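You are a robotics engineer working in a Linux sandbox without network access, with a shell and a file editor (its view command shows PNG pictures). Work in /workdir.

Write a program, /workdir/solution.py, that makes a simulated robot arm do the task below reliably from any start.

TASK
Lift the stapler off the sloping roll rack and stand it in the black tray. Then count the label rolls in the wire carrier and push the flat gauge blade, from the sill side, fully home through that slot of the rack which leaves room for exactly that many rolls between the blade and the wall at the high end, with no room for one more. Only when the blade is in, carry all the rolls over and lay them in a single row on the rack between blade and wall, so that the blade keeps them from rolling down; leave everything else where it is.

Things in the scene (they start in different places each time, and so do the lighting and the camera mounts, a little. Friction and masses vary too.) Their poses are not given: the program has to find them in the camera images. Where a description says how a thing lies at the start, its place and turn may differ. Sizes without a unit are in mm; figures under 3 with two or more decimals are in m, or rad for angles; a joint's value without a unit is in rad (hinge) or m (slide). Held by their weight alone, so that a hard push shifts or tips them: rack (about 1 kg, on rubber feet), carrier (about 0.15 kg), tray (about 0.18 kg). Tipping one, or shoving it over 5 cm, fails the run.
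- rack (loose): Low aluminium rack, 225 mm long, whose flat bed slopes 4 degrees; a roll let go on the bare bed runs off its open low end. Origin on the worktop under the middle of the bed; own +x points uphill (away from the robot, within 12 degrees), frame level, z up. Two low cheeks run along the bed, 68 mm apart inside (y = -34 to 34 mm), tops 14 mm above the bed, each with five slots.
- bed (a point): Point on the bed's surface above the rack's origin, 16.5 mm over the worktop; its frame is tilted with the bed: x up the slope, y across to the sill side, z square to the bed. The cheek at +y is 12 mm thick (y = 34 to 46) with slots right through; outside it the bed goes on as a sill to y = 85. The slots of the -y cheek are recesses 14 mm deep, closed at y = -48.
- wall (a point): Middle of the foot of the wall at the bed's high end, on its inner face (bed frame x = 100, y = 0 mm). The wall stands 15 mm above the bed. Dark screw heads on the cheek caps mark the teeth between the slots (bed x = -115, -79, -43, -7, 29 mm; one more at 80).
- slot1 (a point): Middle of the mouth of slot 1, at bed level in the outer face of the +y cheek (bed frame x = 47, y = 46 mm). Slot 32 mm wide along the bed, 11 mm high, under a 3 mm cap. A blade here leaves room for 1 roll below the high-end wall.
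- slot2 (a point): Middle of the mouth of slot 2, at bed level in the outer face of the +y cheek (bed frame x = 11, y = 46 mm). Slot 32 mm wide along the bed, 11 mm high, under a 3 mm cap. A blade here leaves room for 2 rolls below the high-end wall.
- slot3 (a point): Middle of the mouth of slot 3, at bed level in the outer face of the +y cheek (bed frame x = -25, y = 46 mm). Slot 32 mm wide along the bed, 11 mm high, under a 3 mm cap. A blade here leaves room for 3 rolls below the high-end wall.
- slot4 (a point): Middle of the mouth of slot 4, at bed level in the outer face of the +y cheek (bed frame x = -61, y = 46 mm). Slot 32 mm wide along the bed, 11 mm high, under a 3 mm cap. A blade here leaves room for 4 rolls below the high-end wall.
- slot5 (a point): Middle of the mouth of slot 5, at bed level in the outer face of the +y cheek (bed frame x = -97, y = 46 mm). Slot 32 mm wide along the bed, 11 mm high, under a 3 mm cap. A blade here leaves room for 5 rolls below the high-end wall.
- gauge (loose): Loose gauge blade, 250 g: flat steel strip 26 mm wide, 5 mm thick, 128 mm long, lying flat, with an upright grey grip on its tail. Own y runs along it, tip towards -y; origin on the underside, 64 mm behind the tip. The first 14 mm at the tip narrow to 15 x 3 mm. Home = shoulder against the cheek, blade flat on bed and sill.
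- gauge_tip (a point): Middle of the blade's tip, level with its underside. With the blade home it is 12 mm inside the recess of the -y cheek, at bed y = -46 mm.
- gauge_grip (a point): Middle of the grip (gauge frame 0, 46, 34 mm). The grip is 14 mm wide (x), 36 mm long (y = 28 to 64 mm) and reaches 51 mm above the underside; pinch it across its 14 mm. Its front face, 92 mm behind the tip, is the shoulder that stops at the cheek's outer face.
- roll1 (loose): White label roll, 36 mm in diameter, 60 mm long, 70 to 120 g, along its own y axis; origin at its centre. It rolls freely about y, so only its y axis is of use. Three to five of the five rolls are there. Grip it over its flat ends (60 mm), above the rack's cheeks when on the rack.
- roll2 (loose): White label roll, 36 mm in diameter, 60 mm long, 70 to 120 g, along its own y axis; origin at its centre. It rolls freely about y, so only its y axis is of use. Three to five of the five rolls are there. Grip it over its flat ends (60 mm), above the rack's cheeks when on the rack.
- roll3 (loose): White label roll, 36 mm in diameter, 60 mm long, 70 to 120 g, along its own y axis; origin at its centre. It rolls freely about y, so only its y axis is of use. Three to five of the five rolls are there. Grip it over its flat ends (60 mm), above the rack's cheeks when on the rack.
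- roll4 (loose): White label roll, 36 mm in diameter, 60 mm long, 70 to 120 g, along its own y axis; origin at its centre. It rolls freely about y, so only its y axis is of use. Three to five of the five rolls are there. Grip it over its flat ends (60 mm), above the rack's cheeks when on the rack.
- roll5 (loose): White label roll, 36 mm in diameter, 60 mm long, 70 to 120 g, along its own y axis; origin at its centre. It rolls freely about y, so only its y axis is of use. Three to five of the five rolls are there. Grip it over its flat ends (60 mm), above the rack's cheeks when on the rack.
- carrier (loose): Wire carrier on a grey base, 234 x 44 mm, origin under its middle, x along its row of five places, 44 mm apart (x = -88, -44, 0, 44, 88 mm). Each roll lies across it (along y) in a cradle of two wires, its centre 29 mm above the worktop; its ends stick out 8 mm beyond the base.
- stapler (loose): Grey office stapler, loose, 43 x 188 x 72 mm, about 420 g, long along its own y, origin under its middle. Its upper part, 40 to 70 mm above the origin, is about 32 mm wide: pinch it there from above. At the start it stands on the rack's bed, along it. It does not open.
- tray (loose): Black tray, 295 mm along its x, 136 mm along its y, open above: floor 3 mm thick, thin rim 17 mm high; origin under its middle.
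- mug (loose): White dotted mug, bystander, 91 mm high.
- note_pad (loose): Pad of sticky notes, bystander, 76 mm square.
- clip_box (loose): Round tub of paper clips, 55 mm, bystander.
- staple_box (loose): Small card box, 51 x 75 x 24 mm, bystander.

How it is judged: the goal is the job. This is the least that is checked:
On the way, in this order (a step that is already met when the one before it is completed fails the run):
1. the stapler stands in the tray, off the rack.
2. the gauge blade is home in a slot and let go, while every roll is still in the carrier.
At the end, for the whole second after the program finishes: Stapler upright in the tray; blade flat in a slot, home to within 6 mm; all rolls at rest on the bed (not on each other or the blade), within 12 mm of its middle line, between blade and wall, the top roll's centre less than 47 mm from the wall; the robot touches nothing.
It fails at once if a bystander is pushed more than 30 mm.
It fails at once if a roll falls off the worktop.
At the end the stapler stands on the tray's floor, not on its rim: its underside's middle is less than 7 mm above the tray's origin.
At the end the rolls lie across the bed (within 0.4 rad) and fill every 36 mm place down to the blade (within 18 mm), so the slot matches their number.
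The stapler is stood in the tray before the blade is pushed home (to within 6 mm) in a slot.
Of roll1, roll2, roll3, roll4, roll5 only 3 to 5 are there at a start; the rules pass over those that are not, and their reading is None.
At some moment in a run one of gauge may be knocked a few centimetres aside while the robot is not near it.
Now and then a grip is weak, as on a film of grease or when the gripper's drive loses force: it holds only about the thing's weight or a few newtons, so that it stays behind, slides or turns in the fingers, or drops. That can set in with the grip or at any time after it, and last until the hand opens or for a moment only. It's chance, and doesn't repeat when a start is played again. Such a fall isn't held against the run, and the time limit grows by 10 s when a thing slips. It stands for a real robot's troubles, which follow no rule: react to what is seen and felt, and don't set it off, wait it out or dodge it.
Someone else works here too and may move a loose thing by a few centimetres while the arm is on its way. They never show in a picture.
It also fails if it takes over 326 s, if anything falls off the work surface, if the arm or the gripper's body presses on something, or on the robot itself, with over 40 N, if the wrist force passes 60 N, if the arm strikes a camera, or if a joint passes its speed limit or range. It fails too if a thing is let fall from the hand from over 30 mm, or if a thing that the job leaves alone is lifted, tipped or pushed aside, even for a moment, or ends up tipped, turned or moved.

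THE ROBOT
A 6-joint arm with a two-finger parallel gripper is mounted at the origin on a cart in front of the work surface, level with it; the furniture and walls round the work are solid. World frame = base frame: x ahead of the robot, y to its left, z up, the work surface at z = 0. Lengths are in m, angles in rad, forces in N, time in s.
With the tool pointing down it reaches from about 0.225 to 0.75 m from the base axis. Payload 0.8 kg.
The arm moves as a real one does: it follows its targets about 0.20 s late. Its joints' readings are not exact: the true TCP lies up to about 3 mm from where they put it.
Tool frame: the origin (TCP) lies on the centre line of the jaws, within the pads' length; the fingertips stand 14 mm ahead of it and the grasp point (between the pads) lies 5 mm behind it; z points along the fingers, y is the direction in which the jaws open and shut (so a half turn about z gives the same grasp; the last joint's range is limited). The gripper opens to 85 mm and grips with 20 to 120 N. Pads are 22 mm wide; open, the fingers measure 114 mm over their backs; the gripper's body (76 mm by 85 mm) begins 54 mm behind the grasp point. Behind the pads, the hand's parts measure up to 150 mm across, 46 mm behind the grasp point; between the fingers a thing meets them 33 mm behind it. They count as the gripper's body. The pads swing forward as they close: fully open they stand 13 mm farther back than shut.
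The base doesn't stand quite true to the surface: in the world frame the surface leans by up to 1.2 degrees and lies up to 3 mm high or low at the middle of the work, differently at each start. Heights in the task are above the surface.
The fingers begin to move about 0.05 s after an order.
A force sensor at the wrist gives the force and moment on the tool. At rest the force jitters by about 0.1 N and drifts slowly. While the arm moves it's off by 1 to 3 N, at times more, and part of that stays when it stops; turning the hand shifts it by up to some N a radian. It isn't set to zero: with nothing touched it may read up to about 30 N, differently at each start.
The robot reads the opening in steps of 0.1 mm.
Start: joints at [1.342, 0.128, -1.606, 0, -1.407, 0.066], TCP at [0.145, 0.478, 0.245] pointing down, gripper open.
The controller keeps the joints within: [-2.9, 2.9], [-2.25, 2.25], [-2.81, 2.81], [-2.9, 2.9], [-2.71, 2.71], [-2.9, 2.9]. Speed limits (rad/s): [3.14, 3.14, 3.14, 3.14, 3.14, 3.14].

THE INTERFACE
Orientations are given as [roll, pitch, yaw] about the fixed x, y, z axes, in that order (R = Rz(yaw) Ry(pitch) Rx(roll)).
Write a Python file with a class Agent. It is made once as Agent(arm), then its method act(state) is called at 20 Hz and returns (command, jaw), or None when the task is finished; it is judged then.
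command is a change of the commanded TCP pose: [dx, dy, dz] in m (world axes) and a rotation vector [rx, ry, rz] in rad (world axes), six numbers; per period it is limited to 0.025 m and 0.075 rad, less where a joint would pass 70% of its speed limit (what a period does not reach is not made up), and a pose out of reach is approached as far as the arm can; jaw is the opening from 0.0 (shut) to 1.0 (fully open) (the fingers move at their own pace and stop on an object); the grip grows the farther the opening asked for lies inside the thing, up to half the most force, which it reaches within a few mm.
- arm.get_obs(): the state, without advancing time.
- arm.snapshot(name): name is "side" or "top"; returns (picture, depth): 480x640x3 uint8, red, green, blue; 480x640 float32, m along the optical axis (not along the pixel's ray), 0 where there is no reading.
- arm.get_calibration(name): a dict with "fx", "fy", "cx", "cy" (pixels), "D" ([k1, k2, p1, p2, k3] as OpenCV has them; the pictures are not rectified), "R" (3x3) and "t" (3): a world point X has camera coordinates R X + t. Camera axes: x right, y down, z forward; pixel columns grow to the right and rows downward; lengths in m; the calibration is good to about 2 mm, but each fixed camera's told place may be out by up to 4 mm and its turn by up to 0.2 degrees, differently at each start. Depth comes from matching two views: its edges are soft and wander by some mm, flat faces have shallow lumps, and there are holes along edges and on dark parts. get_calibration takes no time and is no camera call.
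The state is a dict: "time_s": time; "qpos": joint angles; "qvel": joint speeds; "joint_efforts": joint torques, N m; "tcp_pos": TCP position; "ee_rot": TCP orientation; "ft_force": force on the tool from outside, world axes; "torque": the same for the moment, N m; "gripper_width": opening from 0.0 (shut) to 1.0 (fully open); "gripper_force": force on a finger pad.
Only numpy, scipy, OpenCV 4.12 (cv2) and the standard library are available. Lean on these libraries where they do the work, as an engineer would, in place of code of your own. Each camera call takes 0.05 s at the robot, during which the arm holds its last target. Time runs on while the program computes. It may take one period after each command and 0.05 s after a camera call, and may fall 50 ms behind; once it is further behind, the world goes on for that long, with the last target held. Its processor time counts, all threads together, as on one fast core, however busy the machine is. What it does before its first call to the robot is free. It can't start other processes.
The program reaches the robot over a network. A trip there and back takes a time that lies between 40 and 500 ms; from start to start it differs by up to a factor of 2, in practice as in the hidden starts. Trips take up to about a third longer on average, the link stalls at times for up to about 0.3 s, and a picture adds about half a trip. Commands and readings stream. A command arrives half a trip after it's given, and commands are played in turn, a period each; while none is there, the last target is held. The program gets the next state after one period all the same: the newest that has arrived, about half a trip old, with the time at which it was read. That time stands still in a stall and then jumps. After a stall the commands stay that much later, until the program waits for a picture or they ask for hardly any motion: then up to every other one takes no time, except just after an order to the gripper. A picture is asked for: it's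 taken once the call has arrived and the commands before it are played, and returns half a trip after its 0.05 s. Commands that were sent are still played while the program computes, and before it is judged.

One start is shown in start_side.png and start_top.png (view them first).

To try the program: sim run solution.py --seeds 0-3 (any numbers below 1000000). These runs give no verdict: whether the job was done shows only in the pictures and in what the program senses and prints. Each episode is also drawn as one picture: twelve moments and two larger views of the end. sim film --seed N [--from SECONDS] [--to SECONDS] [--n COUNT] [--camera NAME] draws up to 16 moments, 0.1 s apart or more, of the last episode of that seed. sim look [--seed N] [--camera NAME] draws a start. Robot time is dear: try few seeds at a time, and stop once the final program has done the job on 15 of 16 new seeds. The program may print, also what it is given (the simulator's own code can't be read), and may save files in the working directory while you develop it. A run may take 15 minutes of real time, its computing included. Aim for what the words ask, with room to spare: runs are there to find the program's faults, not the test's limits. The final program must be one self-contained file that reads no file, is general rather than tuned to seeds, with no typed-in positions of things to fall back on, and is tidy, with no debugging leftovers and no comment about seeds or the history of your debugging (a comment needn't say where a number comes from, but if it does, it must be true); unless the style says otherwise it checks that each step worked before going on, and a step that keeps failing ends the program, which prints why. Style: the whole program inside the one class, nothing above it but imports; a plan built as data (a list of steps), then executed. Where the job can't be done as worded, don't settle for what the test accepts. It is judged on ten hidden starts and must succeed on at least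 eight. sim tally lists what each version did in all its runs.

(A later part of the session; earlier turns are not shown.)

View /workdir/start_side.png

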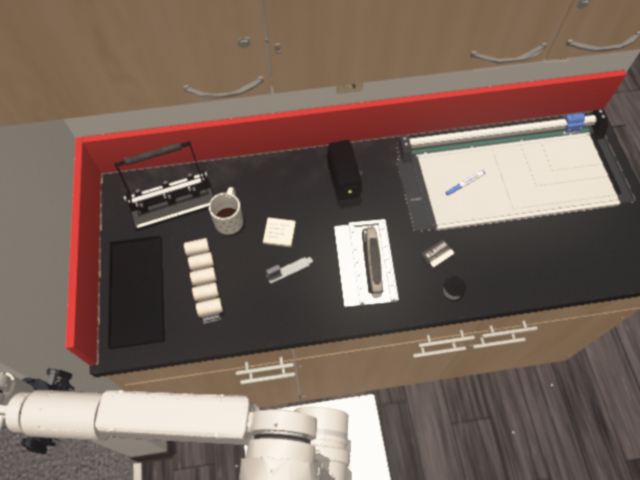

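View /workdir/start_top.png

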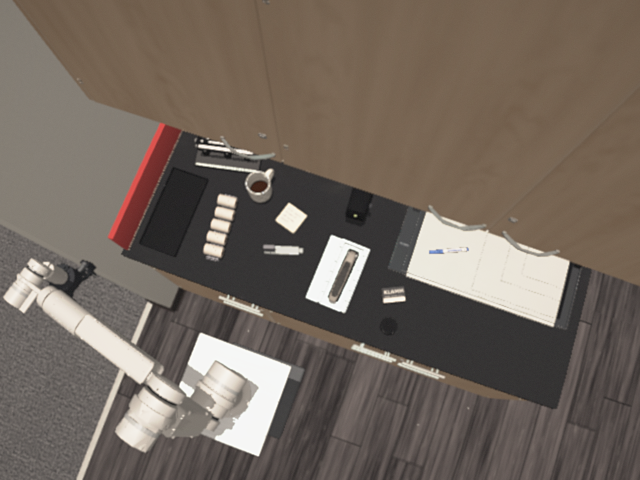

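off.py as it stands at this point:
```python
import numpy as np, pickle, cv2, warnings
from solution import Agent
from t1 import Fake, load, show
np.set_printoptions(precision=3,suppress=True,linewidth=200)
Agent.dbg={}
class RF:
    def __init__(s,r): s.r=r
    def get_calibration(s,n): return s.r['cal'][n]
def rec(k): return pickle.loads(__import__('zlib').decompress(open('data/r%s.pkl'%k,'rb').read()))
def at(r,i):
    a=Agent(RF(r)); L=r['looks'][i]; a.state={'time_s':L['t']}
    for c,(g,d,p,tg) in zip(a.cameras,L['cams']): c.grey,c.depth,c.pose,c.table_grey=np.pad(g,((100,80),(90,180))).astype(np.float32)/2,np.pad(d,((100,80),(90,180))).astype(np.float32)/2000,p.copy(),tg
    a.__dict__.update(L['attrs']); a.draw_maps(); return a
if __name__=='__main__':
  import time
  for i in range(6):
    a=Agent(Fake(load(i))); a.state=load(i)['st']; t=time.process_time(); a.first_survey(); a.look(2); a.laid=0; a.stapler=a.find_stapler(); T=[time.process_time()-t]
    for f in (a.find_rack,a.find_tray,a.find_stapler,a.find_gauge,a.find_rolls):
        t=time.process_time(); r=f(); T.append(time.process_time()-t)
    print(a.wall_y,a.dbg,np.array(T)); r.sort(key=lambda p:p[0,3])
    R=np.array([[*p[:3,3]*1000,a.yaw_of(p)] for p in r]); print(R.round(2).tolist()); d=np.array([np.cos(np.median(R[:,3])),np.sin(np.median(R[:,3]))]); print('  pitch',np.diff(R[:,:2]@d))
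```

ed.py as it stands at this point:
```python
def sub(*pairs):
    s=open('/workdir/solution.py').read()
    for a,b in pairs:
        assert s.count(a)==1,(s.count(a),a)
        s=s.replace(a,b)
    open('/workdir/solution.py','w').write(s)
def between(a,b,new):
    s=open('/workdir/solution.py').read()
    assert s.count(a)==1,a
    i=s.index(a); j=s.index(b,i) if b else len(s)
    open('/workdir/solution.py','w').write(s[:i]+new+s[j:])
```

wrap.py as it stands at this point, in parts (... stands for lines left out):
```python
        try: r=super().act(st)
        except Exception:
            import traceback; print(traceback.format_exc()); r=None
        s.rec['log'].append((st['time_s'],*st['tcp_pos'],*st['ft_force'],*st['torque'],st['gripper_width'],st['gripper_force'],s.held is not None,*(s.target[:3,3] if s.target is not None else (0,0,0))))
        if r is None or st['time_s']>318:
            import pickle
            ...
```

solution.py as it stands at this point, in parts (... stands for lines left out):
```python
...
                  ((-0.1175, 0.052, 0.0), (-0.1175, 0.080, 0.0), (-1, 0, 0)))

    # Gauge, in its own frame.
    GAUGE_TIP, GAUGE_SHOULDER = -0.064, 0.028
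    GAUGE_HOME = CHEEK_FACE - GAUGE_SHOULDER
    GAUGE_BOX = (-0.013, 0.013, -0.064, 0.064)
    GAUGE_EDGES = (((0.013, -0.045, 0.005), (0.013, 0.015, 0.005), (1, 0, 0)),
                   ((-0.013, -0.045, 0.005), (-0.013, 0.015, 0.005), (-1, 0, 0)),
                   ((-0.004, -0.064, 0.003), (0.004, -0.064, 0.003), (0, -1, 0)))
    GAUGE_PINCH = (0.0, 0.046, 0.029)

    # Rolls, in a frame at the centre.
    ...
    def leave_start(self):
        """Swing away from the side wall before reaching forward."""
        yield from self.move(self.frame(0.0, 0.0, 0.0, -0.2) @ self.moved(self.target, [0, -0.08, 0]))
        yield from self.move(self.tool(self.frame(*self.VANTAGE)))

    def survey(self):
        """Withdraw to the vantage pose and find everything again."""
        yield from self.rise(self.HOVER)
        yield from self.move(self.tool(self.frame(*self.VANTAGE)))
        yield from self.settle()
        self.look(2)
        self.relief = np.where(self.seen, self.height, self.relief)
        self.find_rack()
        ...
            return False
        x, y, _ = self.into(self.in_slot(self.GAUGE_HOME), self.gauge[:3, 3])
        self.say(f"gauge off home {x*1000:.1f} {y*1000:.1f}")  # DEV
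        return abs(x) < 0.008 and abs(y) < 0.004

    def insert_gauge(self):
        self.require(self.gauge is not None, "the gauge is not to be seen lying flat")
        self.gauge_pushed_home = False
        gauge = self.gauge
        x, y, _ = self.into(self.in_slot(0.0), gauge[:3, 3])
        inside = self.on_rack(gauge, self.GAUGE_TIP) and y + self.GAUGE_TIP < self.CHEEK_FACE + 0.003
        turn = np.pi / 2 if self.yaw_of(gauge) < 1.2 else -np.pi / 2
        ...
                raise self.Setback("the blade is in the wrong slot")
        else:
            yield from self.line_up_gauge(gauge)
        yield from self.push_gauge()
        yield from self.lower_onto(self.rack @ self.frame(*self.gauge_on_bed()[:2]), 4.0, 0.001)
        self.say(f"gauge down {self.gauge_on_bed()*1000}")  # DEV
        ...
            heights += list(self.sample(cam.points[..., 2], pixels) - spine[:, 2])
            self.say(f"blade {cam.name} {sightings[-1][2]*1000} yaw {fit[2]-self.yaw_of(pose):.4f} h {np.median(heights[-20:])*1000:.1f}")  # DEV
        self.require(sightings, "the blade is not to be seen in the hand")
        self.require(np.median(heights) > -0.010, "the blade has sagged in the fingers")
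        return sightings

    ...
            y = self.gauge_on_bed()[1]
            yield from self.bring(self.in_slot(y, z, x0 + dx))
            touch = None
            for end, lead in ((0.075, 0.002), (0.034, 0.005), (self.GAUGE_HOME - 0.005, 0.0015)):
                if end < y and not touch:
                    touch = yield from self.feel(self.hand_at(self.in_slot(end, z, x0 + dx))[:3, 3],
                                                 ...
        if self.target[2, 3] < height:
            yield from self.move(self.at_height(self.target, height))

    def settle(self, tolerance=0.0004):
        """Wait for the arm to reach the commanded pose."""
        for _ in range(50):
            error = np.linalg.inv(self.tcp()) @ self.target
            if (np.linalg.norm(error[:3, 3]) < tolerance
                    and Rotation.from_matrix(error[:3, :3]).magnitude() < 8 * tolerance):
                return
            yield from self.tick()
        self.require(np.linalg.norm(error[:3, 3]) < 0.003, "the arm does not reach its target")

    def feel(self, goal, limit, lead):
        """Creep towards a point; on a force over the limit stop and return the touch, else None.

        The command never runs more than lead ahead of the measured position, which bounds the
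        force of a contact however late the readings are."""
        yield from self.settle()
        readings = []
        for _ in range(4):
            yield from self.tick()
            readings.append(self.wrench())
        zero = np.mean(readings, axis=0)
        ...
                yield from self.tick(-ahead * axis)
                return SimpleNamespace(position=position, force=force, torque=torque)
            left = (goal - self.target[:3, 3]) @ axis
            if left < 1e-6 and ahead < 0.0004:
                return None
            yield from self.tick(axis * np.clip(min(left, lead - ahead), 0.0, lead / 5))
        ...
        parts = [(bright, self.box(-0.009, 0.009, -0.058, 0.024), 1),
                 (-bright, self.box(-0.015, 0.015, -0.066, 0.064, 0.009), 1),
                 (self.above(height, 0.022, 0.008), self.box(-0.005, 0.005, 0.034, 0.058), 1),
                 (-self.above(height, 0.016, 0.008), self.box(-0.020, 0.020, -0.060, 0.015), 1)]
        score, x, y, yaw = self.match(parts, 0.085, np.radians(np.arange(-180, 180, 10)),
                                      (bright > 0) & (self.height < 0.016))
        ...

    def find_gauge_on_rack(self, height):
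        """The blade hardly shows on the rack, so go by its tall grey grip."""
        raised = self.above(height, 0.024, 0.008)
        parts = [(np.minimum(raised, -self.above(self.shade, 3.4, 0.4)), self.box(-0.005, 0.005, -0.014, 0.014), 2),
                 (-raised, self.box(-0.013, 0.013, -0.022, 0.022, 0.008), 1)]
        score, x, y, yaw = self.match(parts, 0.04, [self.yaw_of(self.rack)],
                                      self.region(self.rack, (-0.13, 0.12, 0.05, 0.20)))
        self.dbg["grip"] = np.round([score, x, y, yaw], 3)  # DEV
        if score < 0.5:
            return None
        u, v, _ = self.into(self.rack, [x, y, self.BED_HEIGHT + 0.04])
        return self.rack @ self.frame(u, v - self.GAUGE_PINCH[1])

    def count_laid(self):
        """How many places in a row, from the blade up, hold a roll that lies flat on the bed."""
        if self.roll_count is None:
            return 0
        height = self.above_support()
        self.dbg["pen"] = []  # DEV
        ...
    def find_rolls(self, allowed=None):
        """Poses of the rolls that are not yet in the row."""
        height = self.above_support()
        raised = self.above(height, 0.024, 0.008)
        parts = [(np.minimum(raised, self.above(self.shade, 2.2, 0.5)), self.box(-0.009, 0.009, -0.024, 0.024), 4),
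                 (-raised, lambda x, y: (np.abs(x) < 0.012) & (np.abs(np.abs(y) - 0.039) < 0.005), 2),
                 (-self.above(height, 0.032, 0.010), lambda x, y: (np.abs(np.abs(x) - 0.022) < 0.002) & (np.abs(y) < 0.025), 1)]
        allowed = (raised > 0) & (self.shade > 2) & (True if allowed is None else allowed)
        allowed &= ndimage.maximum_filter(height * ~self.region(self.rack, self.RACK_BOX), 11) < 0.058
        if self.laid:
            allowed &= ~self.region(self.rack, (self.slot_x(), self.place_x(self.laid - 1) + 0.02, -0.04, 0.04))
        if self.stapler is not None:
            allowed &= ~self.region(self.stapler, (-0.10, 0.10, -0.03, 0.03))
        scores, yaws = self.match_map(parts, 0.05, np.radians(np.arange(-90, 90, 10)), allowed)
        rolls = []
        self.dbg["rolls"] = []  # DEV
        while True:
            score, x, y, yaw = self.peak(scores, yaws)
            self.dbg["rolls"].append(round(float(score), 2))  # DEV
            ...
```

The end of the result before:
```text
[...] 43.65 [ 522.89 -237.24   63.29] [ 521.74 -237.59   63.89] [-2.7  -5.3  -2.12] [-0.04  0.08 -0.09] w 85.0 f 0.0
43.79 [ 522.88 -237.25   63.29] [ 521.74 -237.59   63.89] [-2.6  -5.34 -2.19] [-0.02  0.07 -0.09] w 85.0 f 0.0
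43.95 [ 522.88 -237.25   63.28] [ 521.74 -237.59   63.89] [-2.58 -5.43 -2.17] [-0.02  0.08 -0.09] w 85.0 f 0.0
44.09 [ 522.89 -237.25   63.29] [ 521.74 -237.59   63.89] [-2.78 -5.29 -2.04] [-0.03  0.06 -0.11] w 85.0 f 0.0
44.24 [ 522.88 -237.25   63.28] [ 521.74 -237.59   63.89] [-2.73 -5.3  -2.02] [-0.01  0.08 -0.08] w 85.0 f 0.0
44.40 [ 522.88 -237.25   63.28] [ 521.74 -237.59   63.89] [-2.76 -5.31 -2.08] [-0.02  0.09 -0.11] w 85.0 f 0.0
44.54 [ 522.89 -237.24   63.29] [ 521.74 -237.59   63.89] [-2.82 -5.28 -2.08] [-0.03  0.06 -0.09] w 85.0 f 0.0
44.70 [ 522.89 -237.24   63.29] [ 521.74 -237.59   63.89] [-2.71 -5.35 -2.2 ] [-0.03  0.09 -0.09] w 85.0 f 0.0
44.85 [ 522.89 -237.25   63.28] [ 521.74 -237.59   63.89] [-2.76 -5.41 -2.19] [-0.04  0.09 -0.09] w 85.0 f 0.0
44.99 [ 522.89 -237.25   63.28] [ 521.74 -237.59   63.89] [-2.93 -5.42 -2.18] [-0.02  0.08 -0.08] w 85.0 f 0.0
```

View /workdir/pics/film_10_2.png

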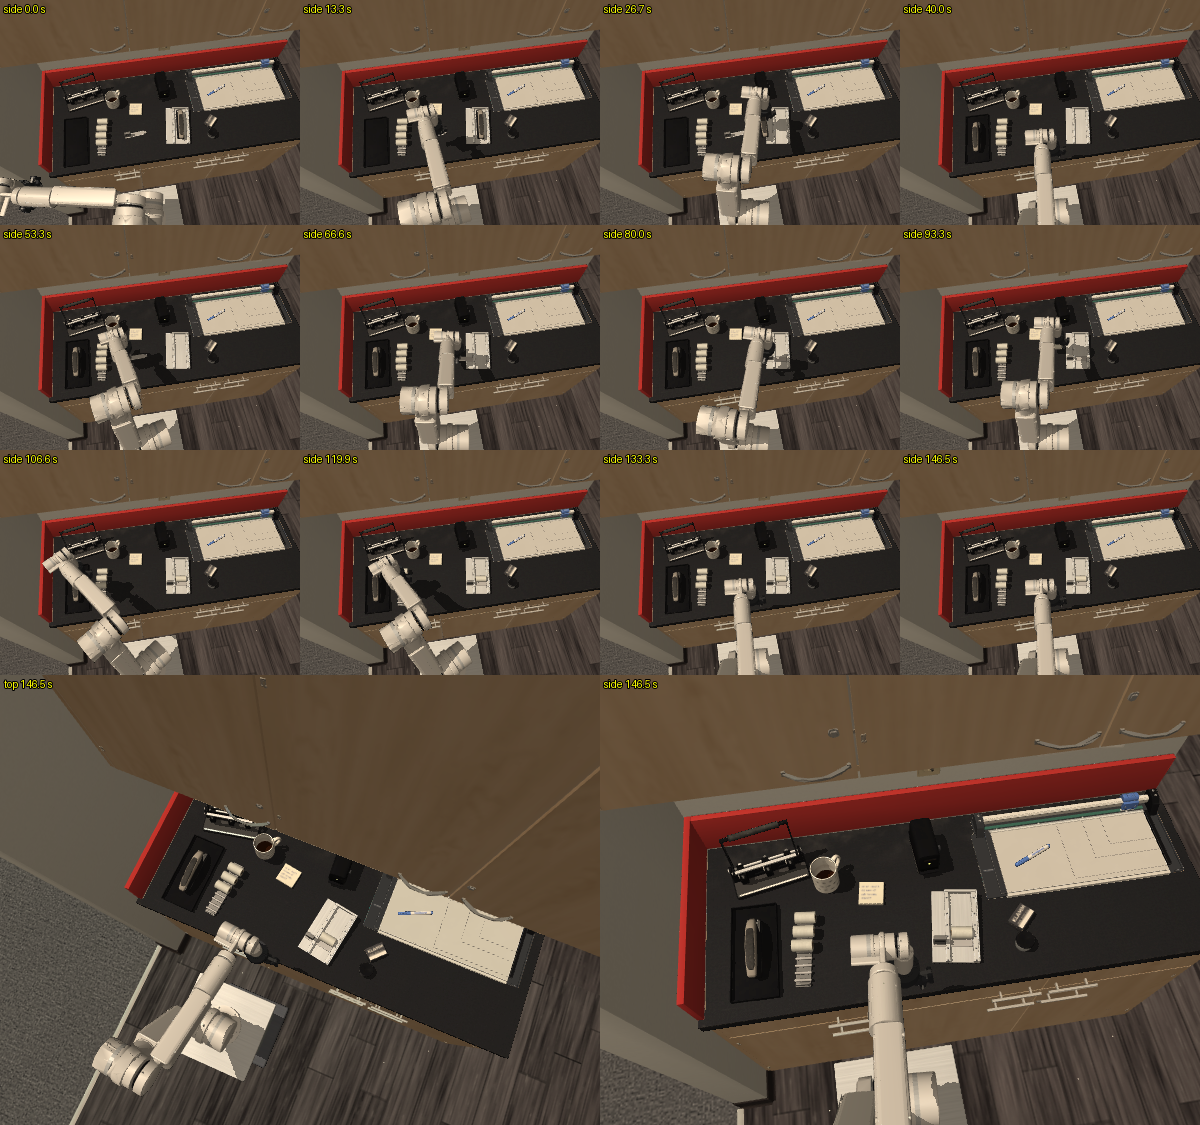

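```bash
cd /workdir; cat > t5.py <<'E'
from off import *
import sys
r=rec(sys.argv[1]); print([(i,round(L['t'],1)) for i,L in enumerate(r['looks'])])
cols=[]
for i in map(int,sys.argv[2:]):
    a=at(r,i); c_=[]
    for c in a.cameras:
        X,Y=np.mgrid[.125:-.135:-.0005,.2:-.07:-.0005]
        im=cv2.cvtColor(a.sample(c.grey,a.project(c,a.out_of(a.rack,np.dstack([X,Y,X*0+.051])))).astype(np.uint8),cv2.COLOR_GRAY2BGR)
        if a.roll_count:
          for x in(-.007,.007):
            for y in(.046,.082): cv2.circle(im,(int((.2-y)/.0005),int((.125-a.slot_x()-x)/.0005)),2,(0,0,255),-1)
        c_.append(im)
    cols.append(np.vstack(c_))
cv2.imwrite('pics/a.png',np.hstack(cols))
E
python3 t5.py 11844 9 11 13 14
```

View /workdir/pics/a.png

```text
[(0, 0.1), (1, 4.3), (2, 14.3), (3, 17.2), (4, 29.5), (5, 39.8), (6, 39.8), (7, 41.9), (8, 45.8), (9, 54.6), (10, 56.6), (11, 56.6), (12, 81.6), (13, 85.4), (14, 93.5), (15, 103.1), (16, 106.6), (17, 113.5), (18, 117.0), (19, 123.5), (20, 127.0), (21, 133.6), (22, 137.0), (23, 143.8)]
```

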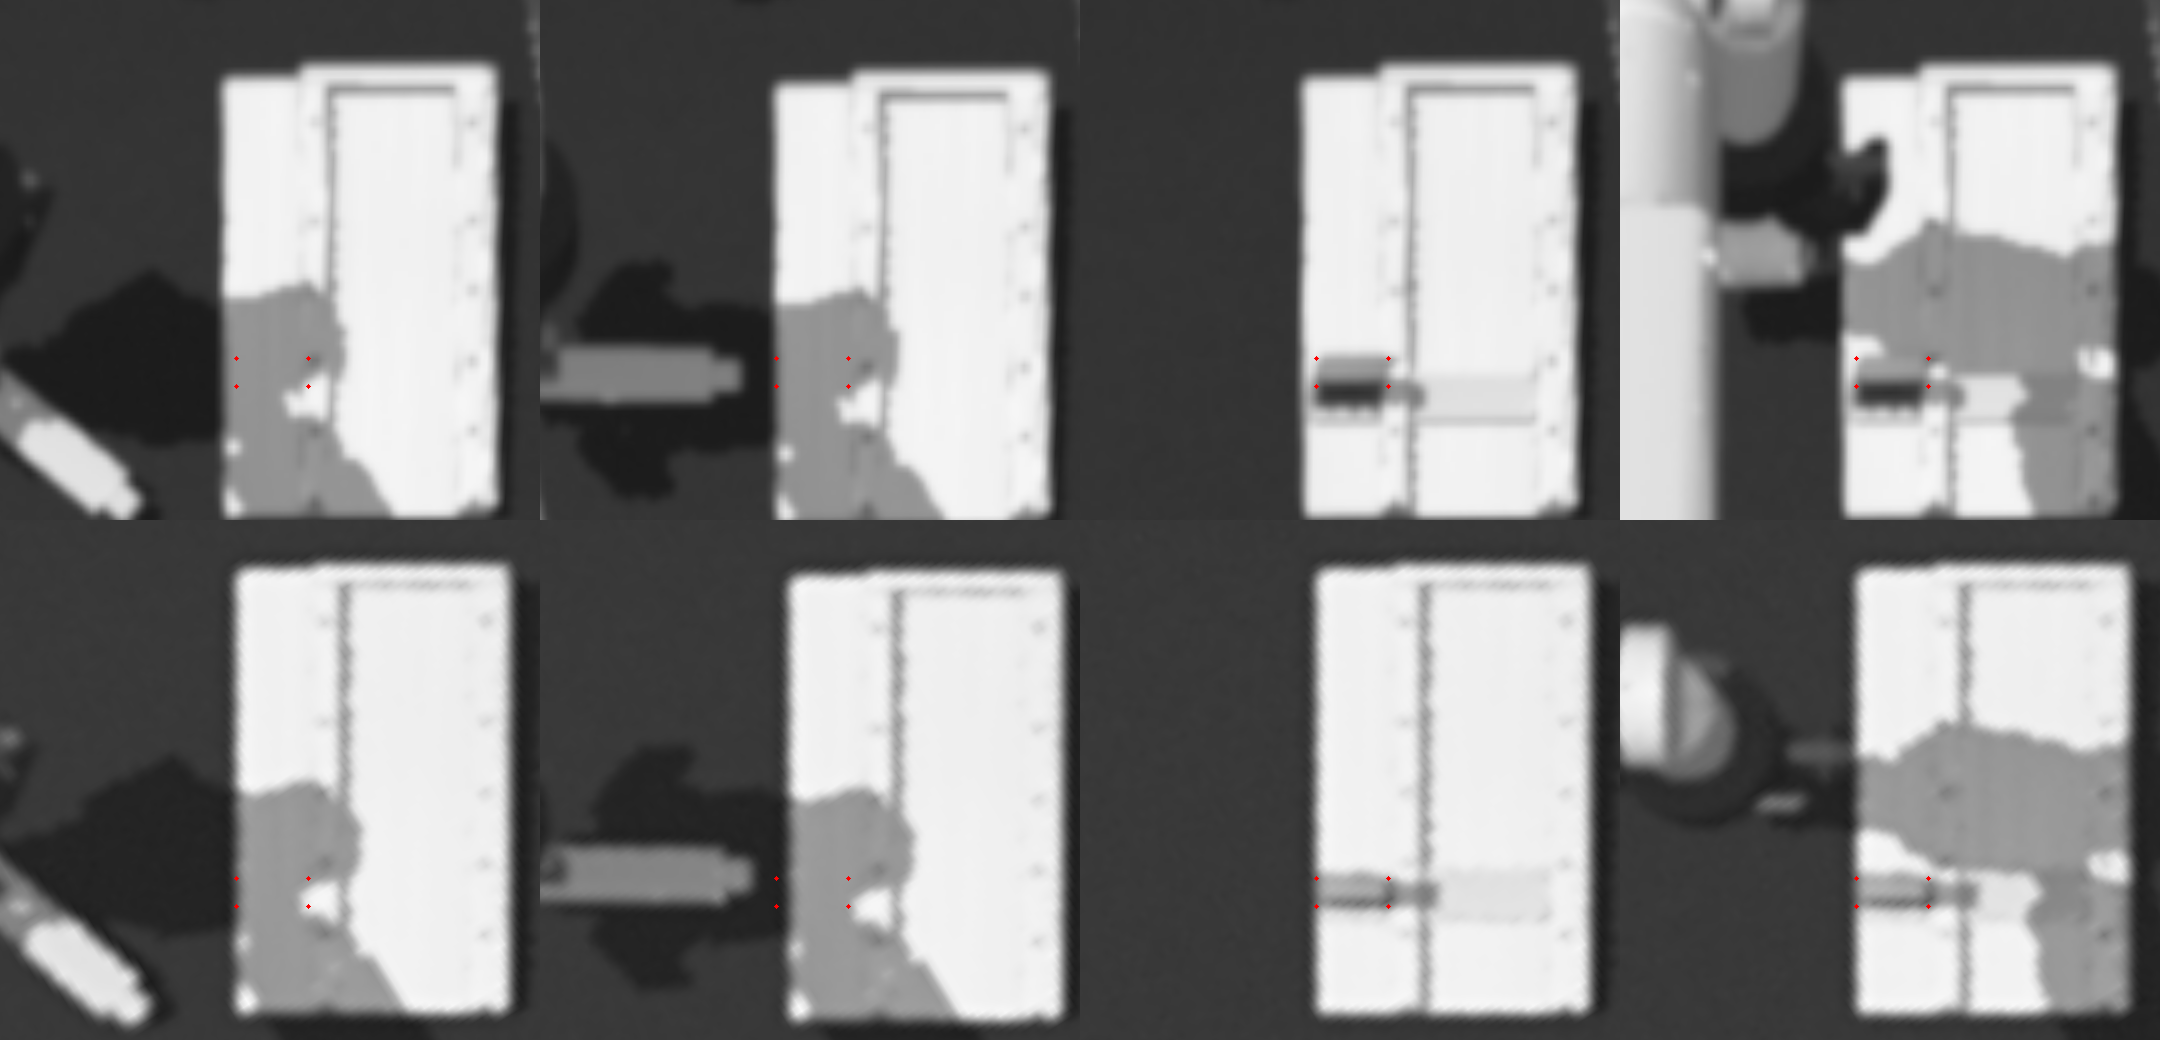

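```bash
cd /workdir; python3 - <<'E'
from ed import *
between("    def settle(self","    def feel(",'''    def settle(self, tolerance=0.0004):
        """Wait for the arm to reach the commanded pose. If it comes to rest anywhere else,
        that pose is taken as the commanded one from then on."""
        trail = {}
        for waited in range(100):
            tcp = self.tcp()
            error = np.linalg.inv(tcp) @ self.target
            miss = np.linalg.norm(error[:3, 3])
            if miss < tolerance and Rotation.from_matrix(error[:3, :3]).magnitude() < 8 * tolerance:
                return
            trail[self.state["time_s"]] = tcp[:3, 3]
            recent = list(trail.values())[-5:]
            if waited > 20 and np.ptp(recent, axis=0).max() < 0.0001 and len(trail) > 15:
                break
            yield from self.tick()
        self.target = tcp
        self.require(miss < 0.003, "the arm does not reach its target")

''')
between("        raised = self.above(height, 0.024, 0.008)\n        parts = [(np.minimum(raised, -self","    def count_laid",'''        raised = self.above(height, 0.024, 0.008)
        grey = -self.above(self.shade, 3.4, 0.4)
        parts = [(np.minimum(raised, grey), self.box(-0.005, 0.005, -0.014, 0.014), 2),
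                 (-raised, self.box(-0.013, 0.013, -0.022, 0.022, 0.008), 1)]
        score, x, y, _ = self.match(parts, 0.04, [self.yaw_of(self.rack)],
                                    self.region(self.rack, (-0.13, 0.12, 0.05, 0.20)))
        self.dbg["grip"] = np.round([score, x, y], 3)  # DEV
        if score < 0.4:
            return None
        u, v, _ = self.into(self.rack, [x, y, self.BED_HEIGHT + 0.04])
        rough = self.rack @ self.frame(u, v - self.GAUGE_GRIP)
        offsets = self.find_edges(self.cameras[1], rough, [self.GAUGE_GRIP_TAIL], 0.010)[2]
        return rough @ self.frame(0.0, np.median(offsets)) if len(offsets) else rough

''')
between("        x, y, _ = self.into(self.in_slot(0.0), gauge","        yield from self.push_gauge()",'''        on_worktop = gauge[2, 3] == 0.0
        x, y, _ = self.into(self.in_slot(0.0), gauge[:3, 3])
        turn = np.pi / 2 if self.yaw_of(gauge) < 1.2 else -np.pi / 2
        yield from self.pick("gauge", gauge, self.GAUGE_PINCH, turn, 0.014,
                             0.060 if on_worktop else 0.045, 0.028, self.find_gauge)
        if on_worktop:
            yield from self.line_up_gauge(gauge)
        else:
            yield from self.bring(gauge @ self.frame(0.0, 0.0, 0.002))
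            self.require(abs(x) < 0.010 and y + self.GAUGE_TIP < self.CHEEK_FACE - 0.014,
                         "the gauge is on the rack but not in its slot")
''')
sub(("    GAUGE_TIP, GAUGE_SHOULDER = -0.064, 0.028","    GAUGE_TIP, GAUGE_SHOULDER, GAUGE_GRIP = -0.064, 0.028, 0.046"),
("    GAUGE_PINCH = (0.0, 0.046, 0.029)","    GAUGE_GRIP_TAIL = ((-0.003, 0.064, 0.051), (0.003, 0.064, 0.051), (0, 1, 0))\n    GAUGE_PINCH = (0.0, 0.047, 0.031)"),
("abs(x) < 0.008 and abs(y) < 0.004","abs(x) < 0.012 and abs(y) < 0.0045"),
("((0.075, 0.002), (0.034, 0.005)","((0.090, 0.002), (0.034, 0.005)"),
("left < 1e-6 and ahead < 0.0004","left < 1e-6 and ahead < 0.0005"),
("""        yield from self.move(self.tool(self.frame(*self.VANTAGE)))

""","""        yield from self.move(self.tool(self.frame(*self.VANTAGE)))
        yield from self.settle(0.0)

"""),
("""self.box(-0.020, 0.020, -0.060, 0.015), 1)]""","""self.box(-0.020, 0.020, -0.060, 0.015), 1),
                 (-self.above(height, 0.022, 0.008),
                  lambda x, y: (np.abs(np.abs(x) - 0.021) < 0.005) & (np.abs(y - 0.046) < 0.012), 1)]"""),
("self.require(np.median(heights) > -0.010, \"the blade has sagged in the fingers\")","self.require(-0.009 < np.median(heights) < 0.006, \"the blade has tilted in the fingers\")"),
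)
s=open('wrap.py').read()
s=s.replace("*st['tcp_pos']","*s.tcp()[:3,3]")
open('wrap.py','w').write(s)
E
cat > t6.py <<'E'
from off import *
r=rec(11844)
for i in (7,8,12,13,15,16,17):
    a=at(r,i); a.dbg.clear(); g=a.find_gauge(); print(i,a.dbg,None if g is None else a.into(a.in_slot(a.GAUGE_HOME),g[:3,3])*1000)
E
python3 t6.py; cat solution.py wrap.py > dev.py; time sim run dev.py --seeds 3-6
```

```text
7 {'gauge': array([0.948, 0.477, 0.024, 0.   ])} [  2.18  245.974 -12.427]
8 {'gauge': array([0.973, 0.477, 0.024, 0.   ])} [  1.857 245.424 -12.405]
12 {'gauge': array([ 0.641,  0.408, -0.213, -0.698]), 'grip': array([ 0.888,  0.438, -0.177])} [ 3.419 -0.976  0.   ]
13 {'gauge': array([ 0.655,  0.411, -0.21 , -0.698]), 'grip': array([ 0.908,  0.438, -0.18 ])} [ 4.004 -1.163 -0.   ]
15 {'gauge': array([ 0.637,  0.411, -0.21 , -0.698]), 'grip': array([ 0.888,  0.438, -0.177])} [ 3.418 -1.235  0.   ]
16 {'gauge': array([ 0.643,  0.411, -0.213, -0.698]), 'grip': array([ 0.885,  0.438, -0.18 ])} [ 4.001 -1.203 -0.   ]
17 {'gauge': array([ 0.645,  0.411, -0.21 , -0.698]), 'grip': array([ 0.876,  0.438, -0.177])} [ 3.512 -1.187  0.   ]
seed 3: ran (130.89 s, 12.67 s of it while the program computed)
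  peaks (forces smoothed over 0.04 s; joint_speed as a share of its limit): {'wrist_N': 10.16, 'joint_speed': 0.43}; upsets: ['tray was moved 25 mm at 7.8 s', 'gauge knocked at 39.0 s']
  printed:
    [   4.8 s] rack [ 530.33 -223.96   32.76]
           {'rack': np.float64(0.56), 'tray': '[0.84  0.474 0.336 0.   ]', 'stapler': '[ 0.971  0.492 -0.225  0.052]', 'gauge': '[0.893 0.453 0.039 0.175]'}
    [   4.8 s] feel the worktop
    [  12.2 s] worktop 2.0
    [  14.8 s] rack [ 501.81 -224.71   32.14]
           {'rack': np.float64(0.56), 'tray': '[0.825 0.462 0.357 0.   ]', 'stapler': '[ 0.956  0.495 -0.225  0.105]', 'gauge': '[0.877 0.453 0.039 0.175]'}
    [  14.8 s] stand the stapler in the tray
    [  18.1 s] again [ 2.99 -0.    0.21]
    [  26.1 s] grip 31.2 58.8
    [  26.1 s] carry 67 tallest 52
    [  35.5 s] stapler z 1.4
    [  39.5 s] rack [ 501.82 -224.72   32.16]
           {'rack': np.float64(0.56), 'tray': '[0.829 0.462 0.357 0.   ]', 'stapler': '[0.964 0.465 0.363 0.   ]', 'gauge': '[0.916 0.411 0.036 0.349]'}
    [  39.5 s] count the rolls
    [  39.5 s] setback: the count is not certain
    [  43.8 s] rack [ 501.82 -224.71   32.18]
           {'rack': np.float64(0.55), 'tray': '[0.83  0.462 0.357 0.   ]', 'stapler': '[0.95  0.465 0.363 0.   ]', 'gauge': '[0.917 0.411 0.036 0.349]'}
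    [  43.8 s] count the rolls
    [  43.8 s] setback: the count is not certain
    [  49.8 s] rack [ 501.82 -224.72   32.15]
           {'rack': np.float64(0.56), 'tray': '[0.836 0.462 0.357 0.   ]', 'stapler': '[0.958 0.465 0.363 0.   ]', 'gauge': '[0.919 0.411 0.036 0.349]'}
    [  49.8 s] count the rolls
    [  49.8 s] 5 rolls: the blade goes into slot 5
    [  52.2 s] rack [ 501.81 -224.72   32.37]
           {'rack': np.float64(0.56), 'tray': '[0.823 0.462 0.357 0.   ]', 'stapler': '[0.959 0.465 0.363 0.   ]', 'gauge': '[0.919 0.411 0.036 0.349]', 'pen': [[3, 1]]}
    [  52.2 s] push the gauge home
    [  56.6 s] again [ 0.32 -0.03  0.  ]
    [  63.6 s] grip 13.2 61.1
    [  63.6 s] carry 42 tallest 31
    [  66.9 s] blade side [ 1.64 -0.36] yaw 0.0005 h -4.5
    [  66.9 s] blade top [ 2.41 -1.14] yaw 0.0011 h -9.9
    [  69.1 s] blade side [-0.23 -0.03] yaw 0.0115 h -5.2
    [  69.1 s] blade top [ 0.58 -0.67] yaw 0.0120 h -6.4
    [  69.1 s] calib [-0.1  -2.65  0.69 -3.36  2.75] res [-0.04 -0.13 -0.02 -0.06  0.04  0.13  0.02  0.06]
    [  69.1 s] rack [ 501.54 -221.78   32.29]
    [  72.6 s] sill [-97.   118.     4.42] namespace(position=array([ 0.4 , -0.06,  0.05]), force=array([-0.28,  0.34,  2.18]), torque=array([-0.08,  0.03, -0.01]))
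    [  88.3 s] push [-97.    13.     6.92] None
    [  90.1 s] gauge down [-97.    13.3    4.17]
    [  94.1 s] rack [ 502.62 -225.16   58.63]
           {'rack': np.float64(0.56), 'tray': '[0.835 0.462 0.36  0.   ]', 'stapler': '[0.957 0.465 0.366 0.   ]', 'gauge': '[ 0.717  0.396 -0.21  -0.175]', 'pen': [[3, 3]]}
    [  94.1 s] gauge off home -6.5 11.9
    [  94.1 s] push the gauge home
    [  98.2 s] again [ -0.18 -20.83   0.  ]
    [  98.2 s] setback: the gauge has moved
    [ 102.5 s] rack [ 502.63 -225.17   58.84]
           {'rack': np.float64(0.55), 'tray': '[0.826 0.462 0.36  0.   ]', 'stapler': '[0.954 0.465 0.366 0.   ]', 'gauge': '[ 0.724  0.396 -0.207 -0.175]', 'pen': [[3, 2]]}
    [ 102.5 s] push the gauge home
    [ 106.3 s] again [  0.16 -10.16   0.  ]
    [ 106.3 s] setback: the gauge has moved
    [ 110.6 s] rack [ 502.62 -225.16   58.69]
           {'rack': np.float64(0.55), 'tray': '[0.835 0.462 0.36  0.   ]', 'stapler': '[0.957 0.465 0.366 0.   ]', 'gauge': '[ 0.733  0.399 -0.207  0.   ]', 'pen': [[5, 3]]}
    [ 110.6 s] push the gauge home
    [ 114.7 s] again [-0.06  9.7   0.  ]
    [ 114.7 s] setback: the gauge has moved
    [ 119.3 s] rack [ 502.62 -225.16   58.73]
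           {'rack': np.float64(0.55), 'tray': '[0.829 0.462 0.36  0.   ]', 'stapler': '[0.961 0.465 0.366 0.   ]', 'gauge': '[ 0.729  0.399 -0.207  0.   ]', 'pen': [[2, 2]]}
    [ 119.3 s] push the gauge home
    [ 123.4 s] again [-0.35  9.67  0.  ]
    [ 123.4 s] setback: the gauge has moved
    [ 127.7 s] rack [ 502.62 -225.16   58.72]
           {'rack': np.float64(0.55), 'tray': '[0.834 0.462 0.36  0.   ]', 'stapler': '[0.964 0.465 0.366 0.   ]', 'gauge': '[ 0.717  0.399 -0.21   0.   ]', 'pen': [[4, 2]]}
    [ 127.7 s] giving up: could not push the gauge home in 5 tries
    REC 29091
seed 4: ran (164.16 s, 8.51 s of it while the program computed)
  peaks (forces smoothed over 0.04 s; joint_speed as a share of its limit): {'wrist_N': 13.55, 'joint_speed': 0.41}
  printed:
    [   5.6 s] rack [ 514.2  -232.34 -167.92]
           {'rack': np.float64(0.59), 'tray': '[0.852 0.486 0.402 0.   ]', 'stapler': '[ 0.914  0.51  -0.228 -0.175]', 'gauge': '[0.943 0.501 0.054 0.   ]'}
    [   5.6 s] feel the worktop
    [  13.7 s] worktop 0.1
    [  16.3 s] rack [ 514.2  -232.34 -167.88]
           {'rack': np.float64(0.6), 'tray': '[0.851 0.486 0.402 0.   ]', 'stapler': '[ 0.92   0.51  -0.228 -0.175]', 'gauge': '[0.938 0.501 0.054 0.   ]'}
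    [  16.3 s] stand the stapler in the tray
    [  19.7 s] again [-0.   -3.    0.03]
    [  28.6 s] grip 31.3 58.5
    [  28.6 s] carry 65 tallest 47
    [  39.4 s] stapler z -0.6
    [  43.8 s] rack [ 514.19 -232.34 -168.16]
           {'rack': np.float64(0.59), 'tray': '[0.848 0.486 0.402 0.   ]', 'stapler': '[0.933 0.486 0.396 0.   ]', 'gauge': '[0.943 0.501 0.054 0.   ]'}
    [  43.8 s] count the rolls
    [  43.8 s] 3 rolls: the blade goes into slot 3
    [  46.8 s] rack [ 514.19 -232.34 -168.18]
           {'rack': np.float64(0.59), 'tray': '[0.838 0.486 0.402 0.   ]', 'stapler': '[0.932 0.483 0.393 0.   ]', 'gauge': '[0.938 0.501 0.054 0.   ]', 'pen': [[0, 1]]}
    [  46.8 s] push the gauge home
    [  51.3 s] again [-0.71  0.31  0.  ]
    [  58.9 s] grip 13.2 63.0
    [  58.9 s] carry 22 tallest 5
    [  61.5 s] blade side [-3.49  0.08] yaw 0.0212 h 0.7
    [  61.5 s] blade top [-3.03 -0.22] yaw 0.0137 h -0.1
    [  63.9 s] blade side [-3.1   0.19] yaw 0.0150 h 0.5
    [  63.9 s] blade top [-2.3  -0.23] yaw 0.0081 h 1.7
    [  63.9 s] calib [-2.99  0.68 -2.35  0.32 -0.67] res [-0.01  0.17  0.17  0.11  0.01 -0.17 -0.17 -0.11]
    [  63.9 s] rack [ 516.85 -232.83 -168.12]
    [  69.1 s] sill [-25.   118.     0.62] namespace(position=array([ 0.52, -0.06,  0.05]), force=array([-0.5 ,  0.11,  2.51]), torque=array([-0.15,  0.07, -0.04]))
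    [  85.1 s] push [-25.    17.84   3.12] namespace(position=array([ 0.5 , -0.16,  0.05]), force=array([0.79, 4.24, 0.84]), torque=array([ 0.74, -0.11,  0.04]))
    [  86.3 s] gauge down [-25.    18.14   1.89]
    [  90.2 s] rack [ 516.77 -233.22 -168.81]
           {'rack': np.float64(0.6), 'tray': '[0.848 0.489 0.399 0.   ]', 'stapler': '[0.939 0.489 0.393 0.   ]', 'gauge': '[ 0.63   0.486 -0.204 -0.349]', 'grip': '[ 0.791  0.501 -0.162]', 'pen': [[0, 0]]}
    [  90.2 s] gauge off home 0.3 -1.2
    [  90.2 s] lay roll 1
    [  94.3 s] again [0.26 0.13 0.  ]
    [ 100.2 s] grip 58.1 62.0
    [ 100.2 s] carry 75 tallest 43
    [ 103.4 s] rack [ 516.79 -233.28 -169.07]
    [ 109.7 s] seat 6.5 namespace(position=array([ 0.52, -0.23,  0.05]), force=array([-0.99,  1.05,  4.18]), torque=array([0.15, 0.13, 0.  ]))
    [ 113.2 s] rack [ 516.77 -233.23 -168.8 ]
           {'rack': np.float64(0.59), 'tray': '[0.855 0.489 0.399 0.   ]', 'stapler': '[0.929 0.489 0.393 0.   ]', 'gauge': '[ 0.614  0.459 -0.15  -1.92 ]', 'grip': '[ 0.822  0.501 -0.165]', 'pen': [[35, 34], [2, 0]]}
    [ 113.2 s] gauge off home 0.8 -1.2
    [ 113.2 s] lay roll 2
    [ 117.4 s] again [0.06 0.38 0.  ]
    [ 123.2 s] grip 58.1 62.6
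    [ 123.2 s] carry 74 tallest 17
    [ 126.3 s] rack [ 516.78 -233.31 -169.38]
    [ 133.1 s] seat 1.4 namespace(position=array([ 0.56, -0.24,  0.05]), force=array([-0.84,  0.71,  4.62]), torque=array([0.1 , 0.18, 0.01]))
    [ 136.6 s] rack [ 516.77 -233.24 -168.7 ]
           {'rack': np.float64(0.6), 'tray': '[0.861 0.489 0.399 0.   ]', 'stapler': '[0.936 0.489 0.393 0.   ]', 'gauge': '[ 0.615  0.486 -0.204 -0.349]', 'grip': '[ 0.785  0.498 -0.165]', 'pen': [[35, 35], [35, 33], [1, 0]]}
    [ 136.6 s] gauge off home -2.1 -0.9
    [ 136.6 s] lay roll 3
    [ 141.1 s] again [-0.21 -0.31  0.  ]
    [ 147.2 s] grip 58.1 62.6
    [ 147.2 s] carry 74 tallest 37
    [ 150.3 s] rack [ 516.77 -233.29 -169.7 ]
    [ 157.1 s] seat 1.4 namespace(position=array([ 0.59, -0.25,  0.05]), force=array([-0.69,  0.07,  2.98]), torque=array([0.04, 0.09, 0.01]))
    [ 160.8 s] rack [ 516.78 -233.24 -168.61]
           {'rack': np.float64(0.6), 'tray': '[0.858 0.489 0.399 0.   ]', 'stapler': '[0.938 0.489 0.393 0.   ]', 'gauge': '[ 0.619  0.48  -0.201 -0.524]', 'grip': '[ 0.755  0.498 -0.165]', 'pen': [[34, 34], [36, 34], [35, 34]]}
    [ 160.8 s] gauge off home -2.1 -1.0
    [ 160.8 s] done: 3 rolls lie between blade and wall
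    REC 17238
seed 5: ran (169.62 s, 8.72 s of it while the program computed)
  peaks (forces smoothed over 0.04 s; joint_speed as a share of its limit): {'wrist_N': 15.38, 'joint_speed': 0.43}; upsets: ['gauge knocked at 25.1 s']
  printed:
    [   4.8 s] rack [ 490.78 -249.36  -85.2 ]
           {'rack': np.float64(0.56), 'tray': '[0.868 0.468 0.387 0.   ]', 'stapler': '[ 0.957  0.483 -0.243 -0.052]', 'gauge': '[ 0.911  0.474 -0.063  0.   ]'}
    [   4.8 s] feel the worktop
    [  11.1 s] worktop 4.8
    [  13.8 s] rack [ 490.78 -249.36  -85.27]
           {'rack': np.float64(0.55), 'tray': '[0.863 0.468 0.387 0.   ]', 'stapler': '[ 0.95   0.483 -0.243 -0.052]', 'gauge': '[ 0.943  0.474 -0.063  0.   ]'}
    [  13.8 s] stand the stapler in the tray
    [  16.9 s] again [-0.   -3.    0.02]
    [  24.6 s] grip 31.3 58.2
    [  24.6 s] carry 65 tallest 49
    [  34.2 s] stapler z -0.3
    [  38.4 s] rack [ 490.78 -249.36  -85.46]
           {'rack': np.float64(0.56), 'tray': '[0.856 0.468 0.387 0.   ]', 'stapler': '[0.954 0.471 0.393 0.   ]', 'gauge': '[ 0.88   0.54  -0.078 -0.175]'}
    [  38.4 s] count the rolls
    [  38.4 s] 4 rolls: the blade goes into slot 4
    [  40.6 s] rack [ 490.78 -249.36  -85.45]
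           {'rack': np.float64(0.56), 'tray': '[0.862 0.468 0.387 0.   ]', 'stapler': '[0.958 0.474 0.393 0.   ]', 'gauge': '[ 0.878  0.537 -0.081 -0.175]', 'pen': [[1, 1]]}
    [  40.6 s] push the gauge home
    [  44.1 s] again [-0.    0.01  0.  ]
    [  50.6 s] grip 13.2 61.8
    [  50.6 s] carry 22 tallest 12
    [  52.7 s] blade side [-0.78  0.11] yaw 0.0016 h -0.1
    [  52.7 s] blade top [-0.14  0.11] yaw -0.0068 h -1.2
    [  54.8 s] blade side [ 0.2 -0.2] yaw 0.0015 h -0.1
    [  54.8 s] blade top [ 1.06 -1.1 ] yaw -0.0037 h 0.8
    [  54.8 s] calib [ 0.47  1.59  1.22  1.13 -1.91] res [-0.1   0.12  0.01 -0.33  0.1  -0.12 -0.01  0.33]
    [  54.8 s] rack [ 489.98 -250.74  -84.99]
    [  59.7 s] sill [-61.  118.    0.7] namespace(position=array([ 0.44, -0.08,  0.04]), force=array([-0.54,  0.33,  2.78]), torque=array([-0.13,  0.1 , -0.04]))
    [  73.6 s] push [-61.    18.59   3.2 ] namespace(position=array([ 0.43, -0.18,  0.05]), force=array([0.38, 4.37, 1.39]), torque=array([ 0.86, -0.08,  0.06]))
    [  75.3 s] gauge down [-61.    18.89   0.83]
    [  79.3 s] rack [ 489.94 -250.73  -85.19]
           {'rack': np.float64(0.56), 'tray': '[0.864 0.465 0.387 0.   ]', 'stapler': '[0.95  0.471 0.393 0.   ]', 'gauge': '[ 0.644  0.414 -0.216 -0.524]', 'grip': '[ 0.566  0.432 -0.177]', 'pen': [[0, 0]]}
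    [  79.3 s] gauge off home -0.1 -0.9
    [  79.3 s] lay roll 1
    [  83.2 s] again [-0.1   0.17  0.  ]
    [  88.5 s] grip 58.1 61.6
    [  88.5 s] carry 74 tallest 13
    [  91.5 s] rack [ 489.91 -250.83  -85.84]
    [  98.0 s] seat 1.1 namespace(position=array([ 0.46, -0.25,  0.04]), force=array([-1.55,  1.22,  5.96]), torque=array([0.13, 0.19, 0.01]))
    [ 101.7 s] rack [ 489.94 -250.73  -85.17]
           {'rack': np.float64(0.56), 'tray': '[0.861 0.465 0.387 0.   ]', 'stapler': '[0.955 0.471 0.39  0.   ]', 'gauge': '[ 0.628  0.408 -0.213 -0.698]', 'grip': '[ 0.558  0.432 -0.177]', 'pen': [[32, 33], [1, -2]]}
    [ 101.7 s] gauge off home -0.1 -0.8
    [ 101.7 s] lay roll 2
    [ 105.6 s] again [-0.15 -0.08  0.  ]
    [ 110.7 s] grip 58.1 62.7
    [ 110.7 s] carry 74 tallest 40
    [ 113.6 s] rack [ 489.9  -250.84  -86.01]
    [ 119.6 s] seat 1.1 namespace(position=array([ 0.49, -0.25,  0.05]), force=array([-1.24,  0.76,  4.52]), torque=array([0.11, 0.17, 0.01]))
    [ 122.8 s] rack [ 489.94 -250.74  -85.11]
           {'rack': np.float64(0.55), 'tray': '[0.868 0.465 0.387 0.   ]', 'stapler': '[0.941 0.471 0.39  0.   ]', 'gauge': '[ 0.644  0.408 -0.213 -0.698]', 'grip': '[ 0.512  0.432 -0.18 ]', 'pen': [[33, 34], [35, 33], [2, 1]]}
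    [ 122.8 s] gauge off home 0.2 -0.9
    [ 122.8 s] lay roll 3
    [ 126.7 s] again [-0.21 -0.1   0.  ]
    [ 132.1 s] grip 58.1 62.5
    [ 132.1 s] carry 74 tallest 30
    [ 135.2 s] rack [ 489.87 -250.83  -86.  ]
    [ 141.3 s] seat 1.1 namespace(position=array([ 0.53, -0.25,  0.05]), force=array([-1.38,  0.81,  4.37]), torque=array([0.13, 0.18, 0.  ]))
    [ 144.7 s] rack [ 489.95 -250.74  -84.98]
           {'rack': np.float64(0.55), 'tray': '[0.858 0.465 0.387 0.   ]', 'stapler': '[0.948 0.471 0.393 0.   ]', 'gauge': '[ 0.629  0.414 -0.219 -0.524]', 'grip': '[ 0.481  0.432 -0.177]', 'pen': [[34, 35], [35, 34], [34, 34], [0, 0]]}
    [ 144.7 s] gauge off home -0.1 -0.8
    [ 144.7 s] lay roll 4
    [ 148.9 s] again [-0.25 -0.24  0.  ]
    [ 154.1 s] grip 58.1 62.7
    [ 154.1 s] carry 74 tallest 24
    [ 157.0 s] rack [ 489.88 -250.79  -85.68]
    [ 163.2 s] seat 1.1 namespace(position=array([ 0.56, -0.26,  0.05]), force=array([-0.71,  0.5 ,  3.37]), torque=array([0.07, 0.14, 0.  ]))
    [ 166.7 s] rack [ 489.95 -250.75  -84.97]
           {'rack': np.float64(0.55), 'tray': '[0.869 0.465 0.387 0.   ]', 'stapler': '[0.954 0.471 0.39  0.   ]', 'gauge': '[ 0.639  0.414 -0.216 -0.524]', 'grip': '[ 0.535  0.432 -0.177]', 'pen': [[34, 33], [34, 34], [35, 36], [35, 35]]}
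    [ 166.7 s] gauge off home -0.1 -0.8
    [ 166.7 s] done: 4 rolls lie between blade and wall
    REC 6618
seed 6: ran (138.69 s, 6.42 s of it while the program computed)
  peaks (forces smoothed over 0.04 s; joint_speed as a share of its limit): {'wrist_N': 10.0, 'joint_speed': 0.5}; upsets: ['gauge knocked at 17.4 s']
  printed:
    [   5.7 s] rack [ 493.57 -249.3   -49.99]
           {'rack': np.float64(0.56), 'tray': '[0.812 0.51  0.357 0.   ]', 'stapler': '[ 0.965  0.483 -0.243 -0.026]', 'gauge': '[ 0.919  0.459  0.018 -0.175]'}
    [   5.7 s] feel the worktop
    [  15.2 s] worktop -3.4
    [  18.1 s] rack [ 493.56 -249.3   -50.02]
           {'rack': np.float64(0.55), 'tray': '[0.821 0.507 0.357 0.   ]', 'stapler': '[ 0.972  0.483 -0.243 -0.026]', 'gauge': '[ 0.912  0.462  0.066 -0.175]'}
    [  18.1 s] stand the stapler in the tray
    [  21.5 s] again [2.99 0.   0.21]
    [  30.6 s] grip 31.3 58.1
    [  30.6 s] carry 65 tallest 48
    [  41.1 s] stapler z -0.4
    [  45.4 s] rack [ 493.58 -249.3   -49.92]
           {'rack': np.float64(0.55), 'tray': '[0.817 0.51  0.357 0.   ]', 'stapler': '[0.949 0.51  0.363 0.052]', 'gauge': '[ 0.923  0.462  0.066 -0.175]'}
    [  45.4 s] count the rolls
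    [  45.4 s] 5 rolls: the blade goes into slot 5
    [  47.9 s] rack [ 493.58 -249.3   -49.95]
           {'rack': np.float64(0.56), 'tray': '[0.827 0.507 0.357 0.   ]', 'stapler': '[0.935 0.513 0.363 0.   ]', 'gauge': '[ 0.914  0.459  0.063 -0.175]', 'pen': [[2, 1]]}
    [  47.9 s] push the gauge home
    [  52.3 s] again [0.54 0.27 0.  ]
    [  59.6 s] grip 13.2 61.3
    [  59.6 s] carry 22 tallest 2
    [  62.0 s] blade side [1.68 0.78] yaw -0.0114 h -1.3
    [  62.0 s] blade top [ 1.16 -0.3 ] yaw -0.0073 h -4.1
    [  64.3 s] blade side [2.24 0.21] yaw -0.0063 h -2.5
    [  64.3 s] blade top [ 1.88 -0.57] yaw -0.0006 h -0.7
    [  64.3 s] calib [ 2.36  1.44  1.92  0.52 -1.1 ] res [-0.07 -0.14  0.01  0.01  0.07  0.14 -0.01 -0.01]
    [  64.3 s] rack [ 491.49 -250.25  -49.71]
    [  69.7 s] sill [-97.  118.    0.8] namespace(position=array([ 0.4 , -0.08,  0.04]), force=array([-0.78,  0.47,  2.19]), torque=array([-0.13,  0.09, -0.05]))
    [  86.7 s] push [-97.   13.    3.3] None
    [  88.5 s] gauge down [-97.    13.3    0.94]
    [  92.6 s] rack [ 492.12 -253.46  -26.8 ]
           {'rack': np.float64(0.54), 'tray': '[0.83  0.507 0.357 0.   ]', 'stapler': '[0.937 0.51  0.36  0.   ]', 'gauge': '[ 0.729  0.387 -0.228 -0.175]', 'pen': [[2, 1]]}
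    [  92.6 s] gauge off home -6.9 14.5
    [  92.6 s] push the gauge home
    [  96.9 s] again [0.02 0.03 0.  ]
    [ 105.5 s] grip 13.2 59.7
    [ 105.5 s] carry 32 tallest 23
    [ 106.9 s] setback: the gauge slipped out of the fingers
    [ 110.3 s] rack [ 492.29 -253.46  -26.45]
           {'rack': np.float64(0.54), 'tray': '[0.83  0.507 0.357 0.   ]', 'stapler': '[0.939 0.51  0.36  0.   ]', 'gauge': '[ 0.769  0.387 -0.225 -0.175]', 'pen': [[1, 0]]}
    [ 110.3 s] push the gauge home
    [ 114.4 s] again [-0.05  0.02  0.  ]
    [ 121.8 s] grip 13.2 61.6
    [ 121.8 s] carry 30 tallest 21
    [ 124.5 s] setback: the blade is not to be seen in the hand
    [ 136.1 s] giving up: the rack is not to be seen
    REC 11983
seed 3 drawn, picture: /workdir/pics/film_14_3.png
seed 4 drawn, picture: /workdir/pics/film_14_4.png
seed 5 drawn, picture: /workdir/pics/film_14_5.png
seed 6 drawn, picture: /workdir/pics/film_14_6.png
4 run

real	5m0.219s
user	0m0.027s
sys	0m0.009s
```

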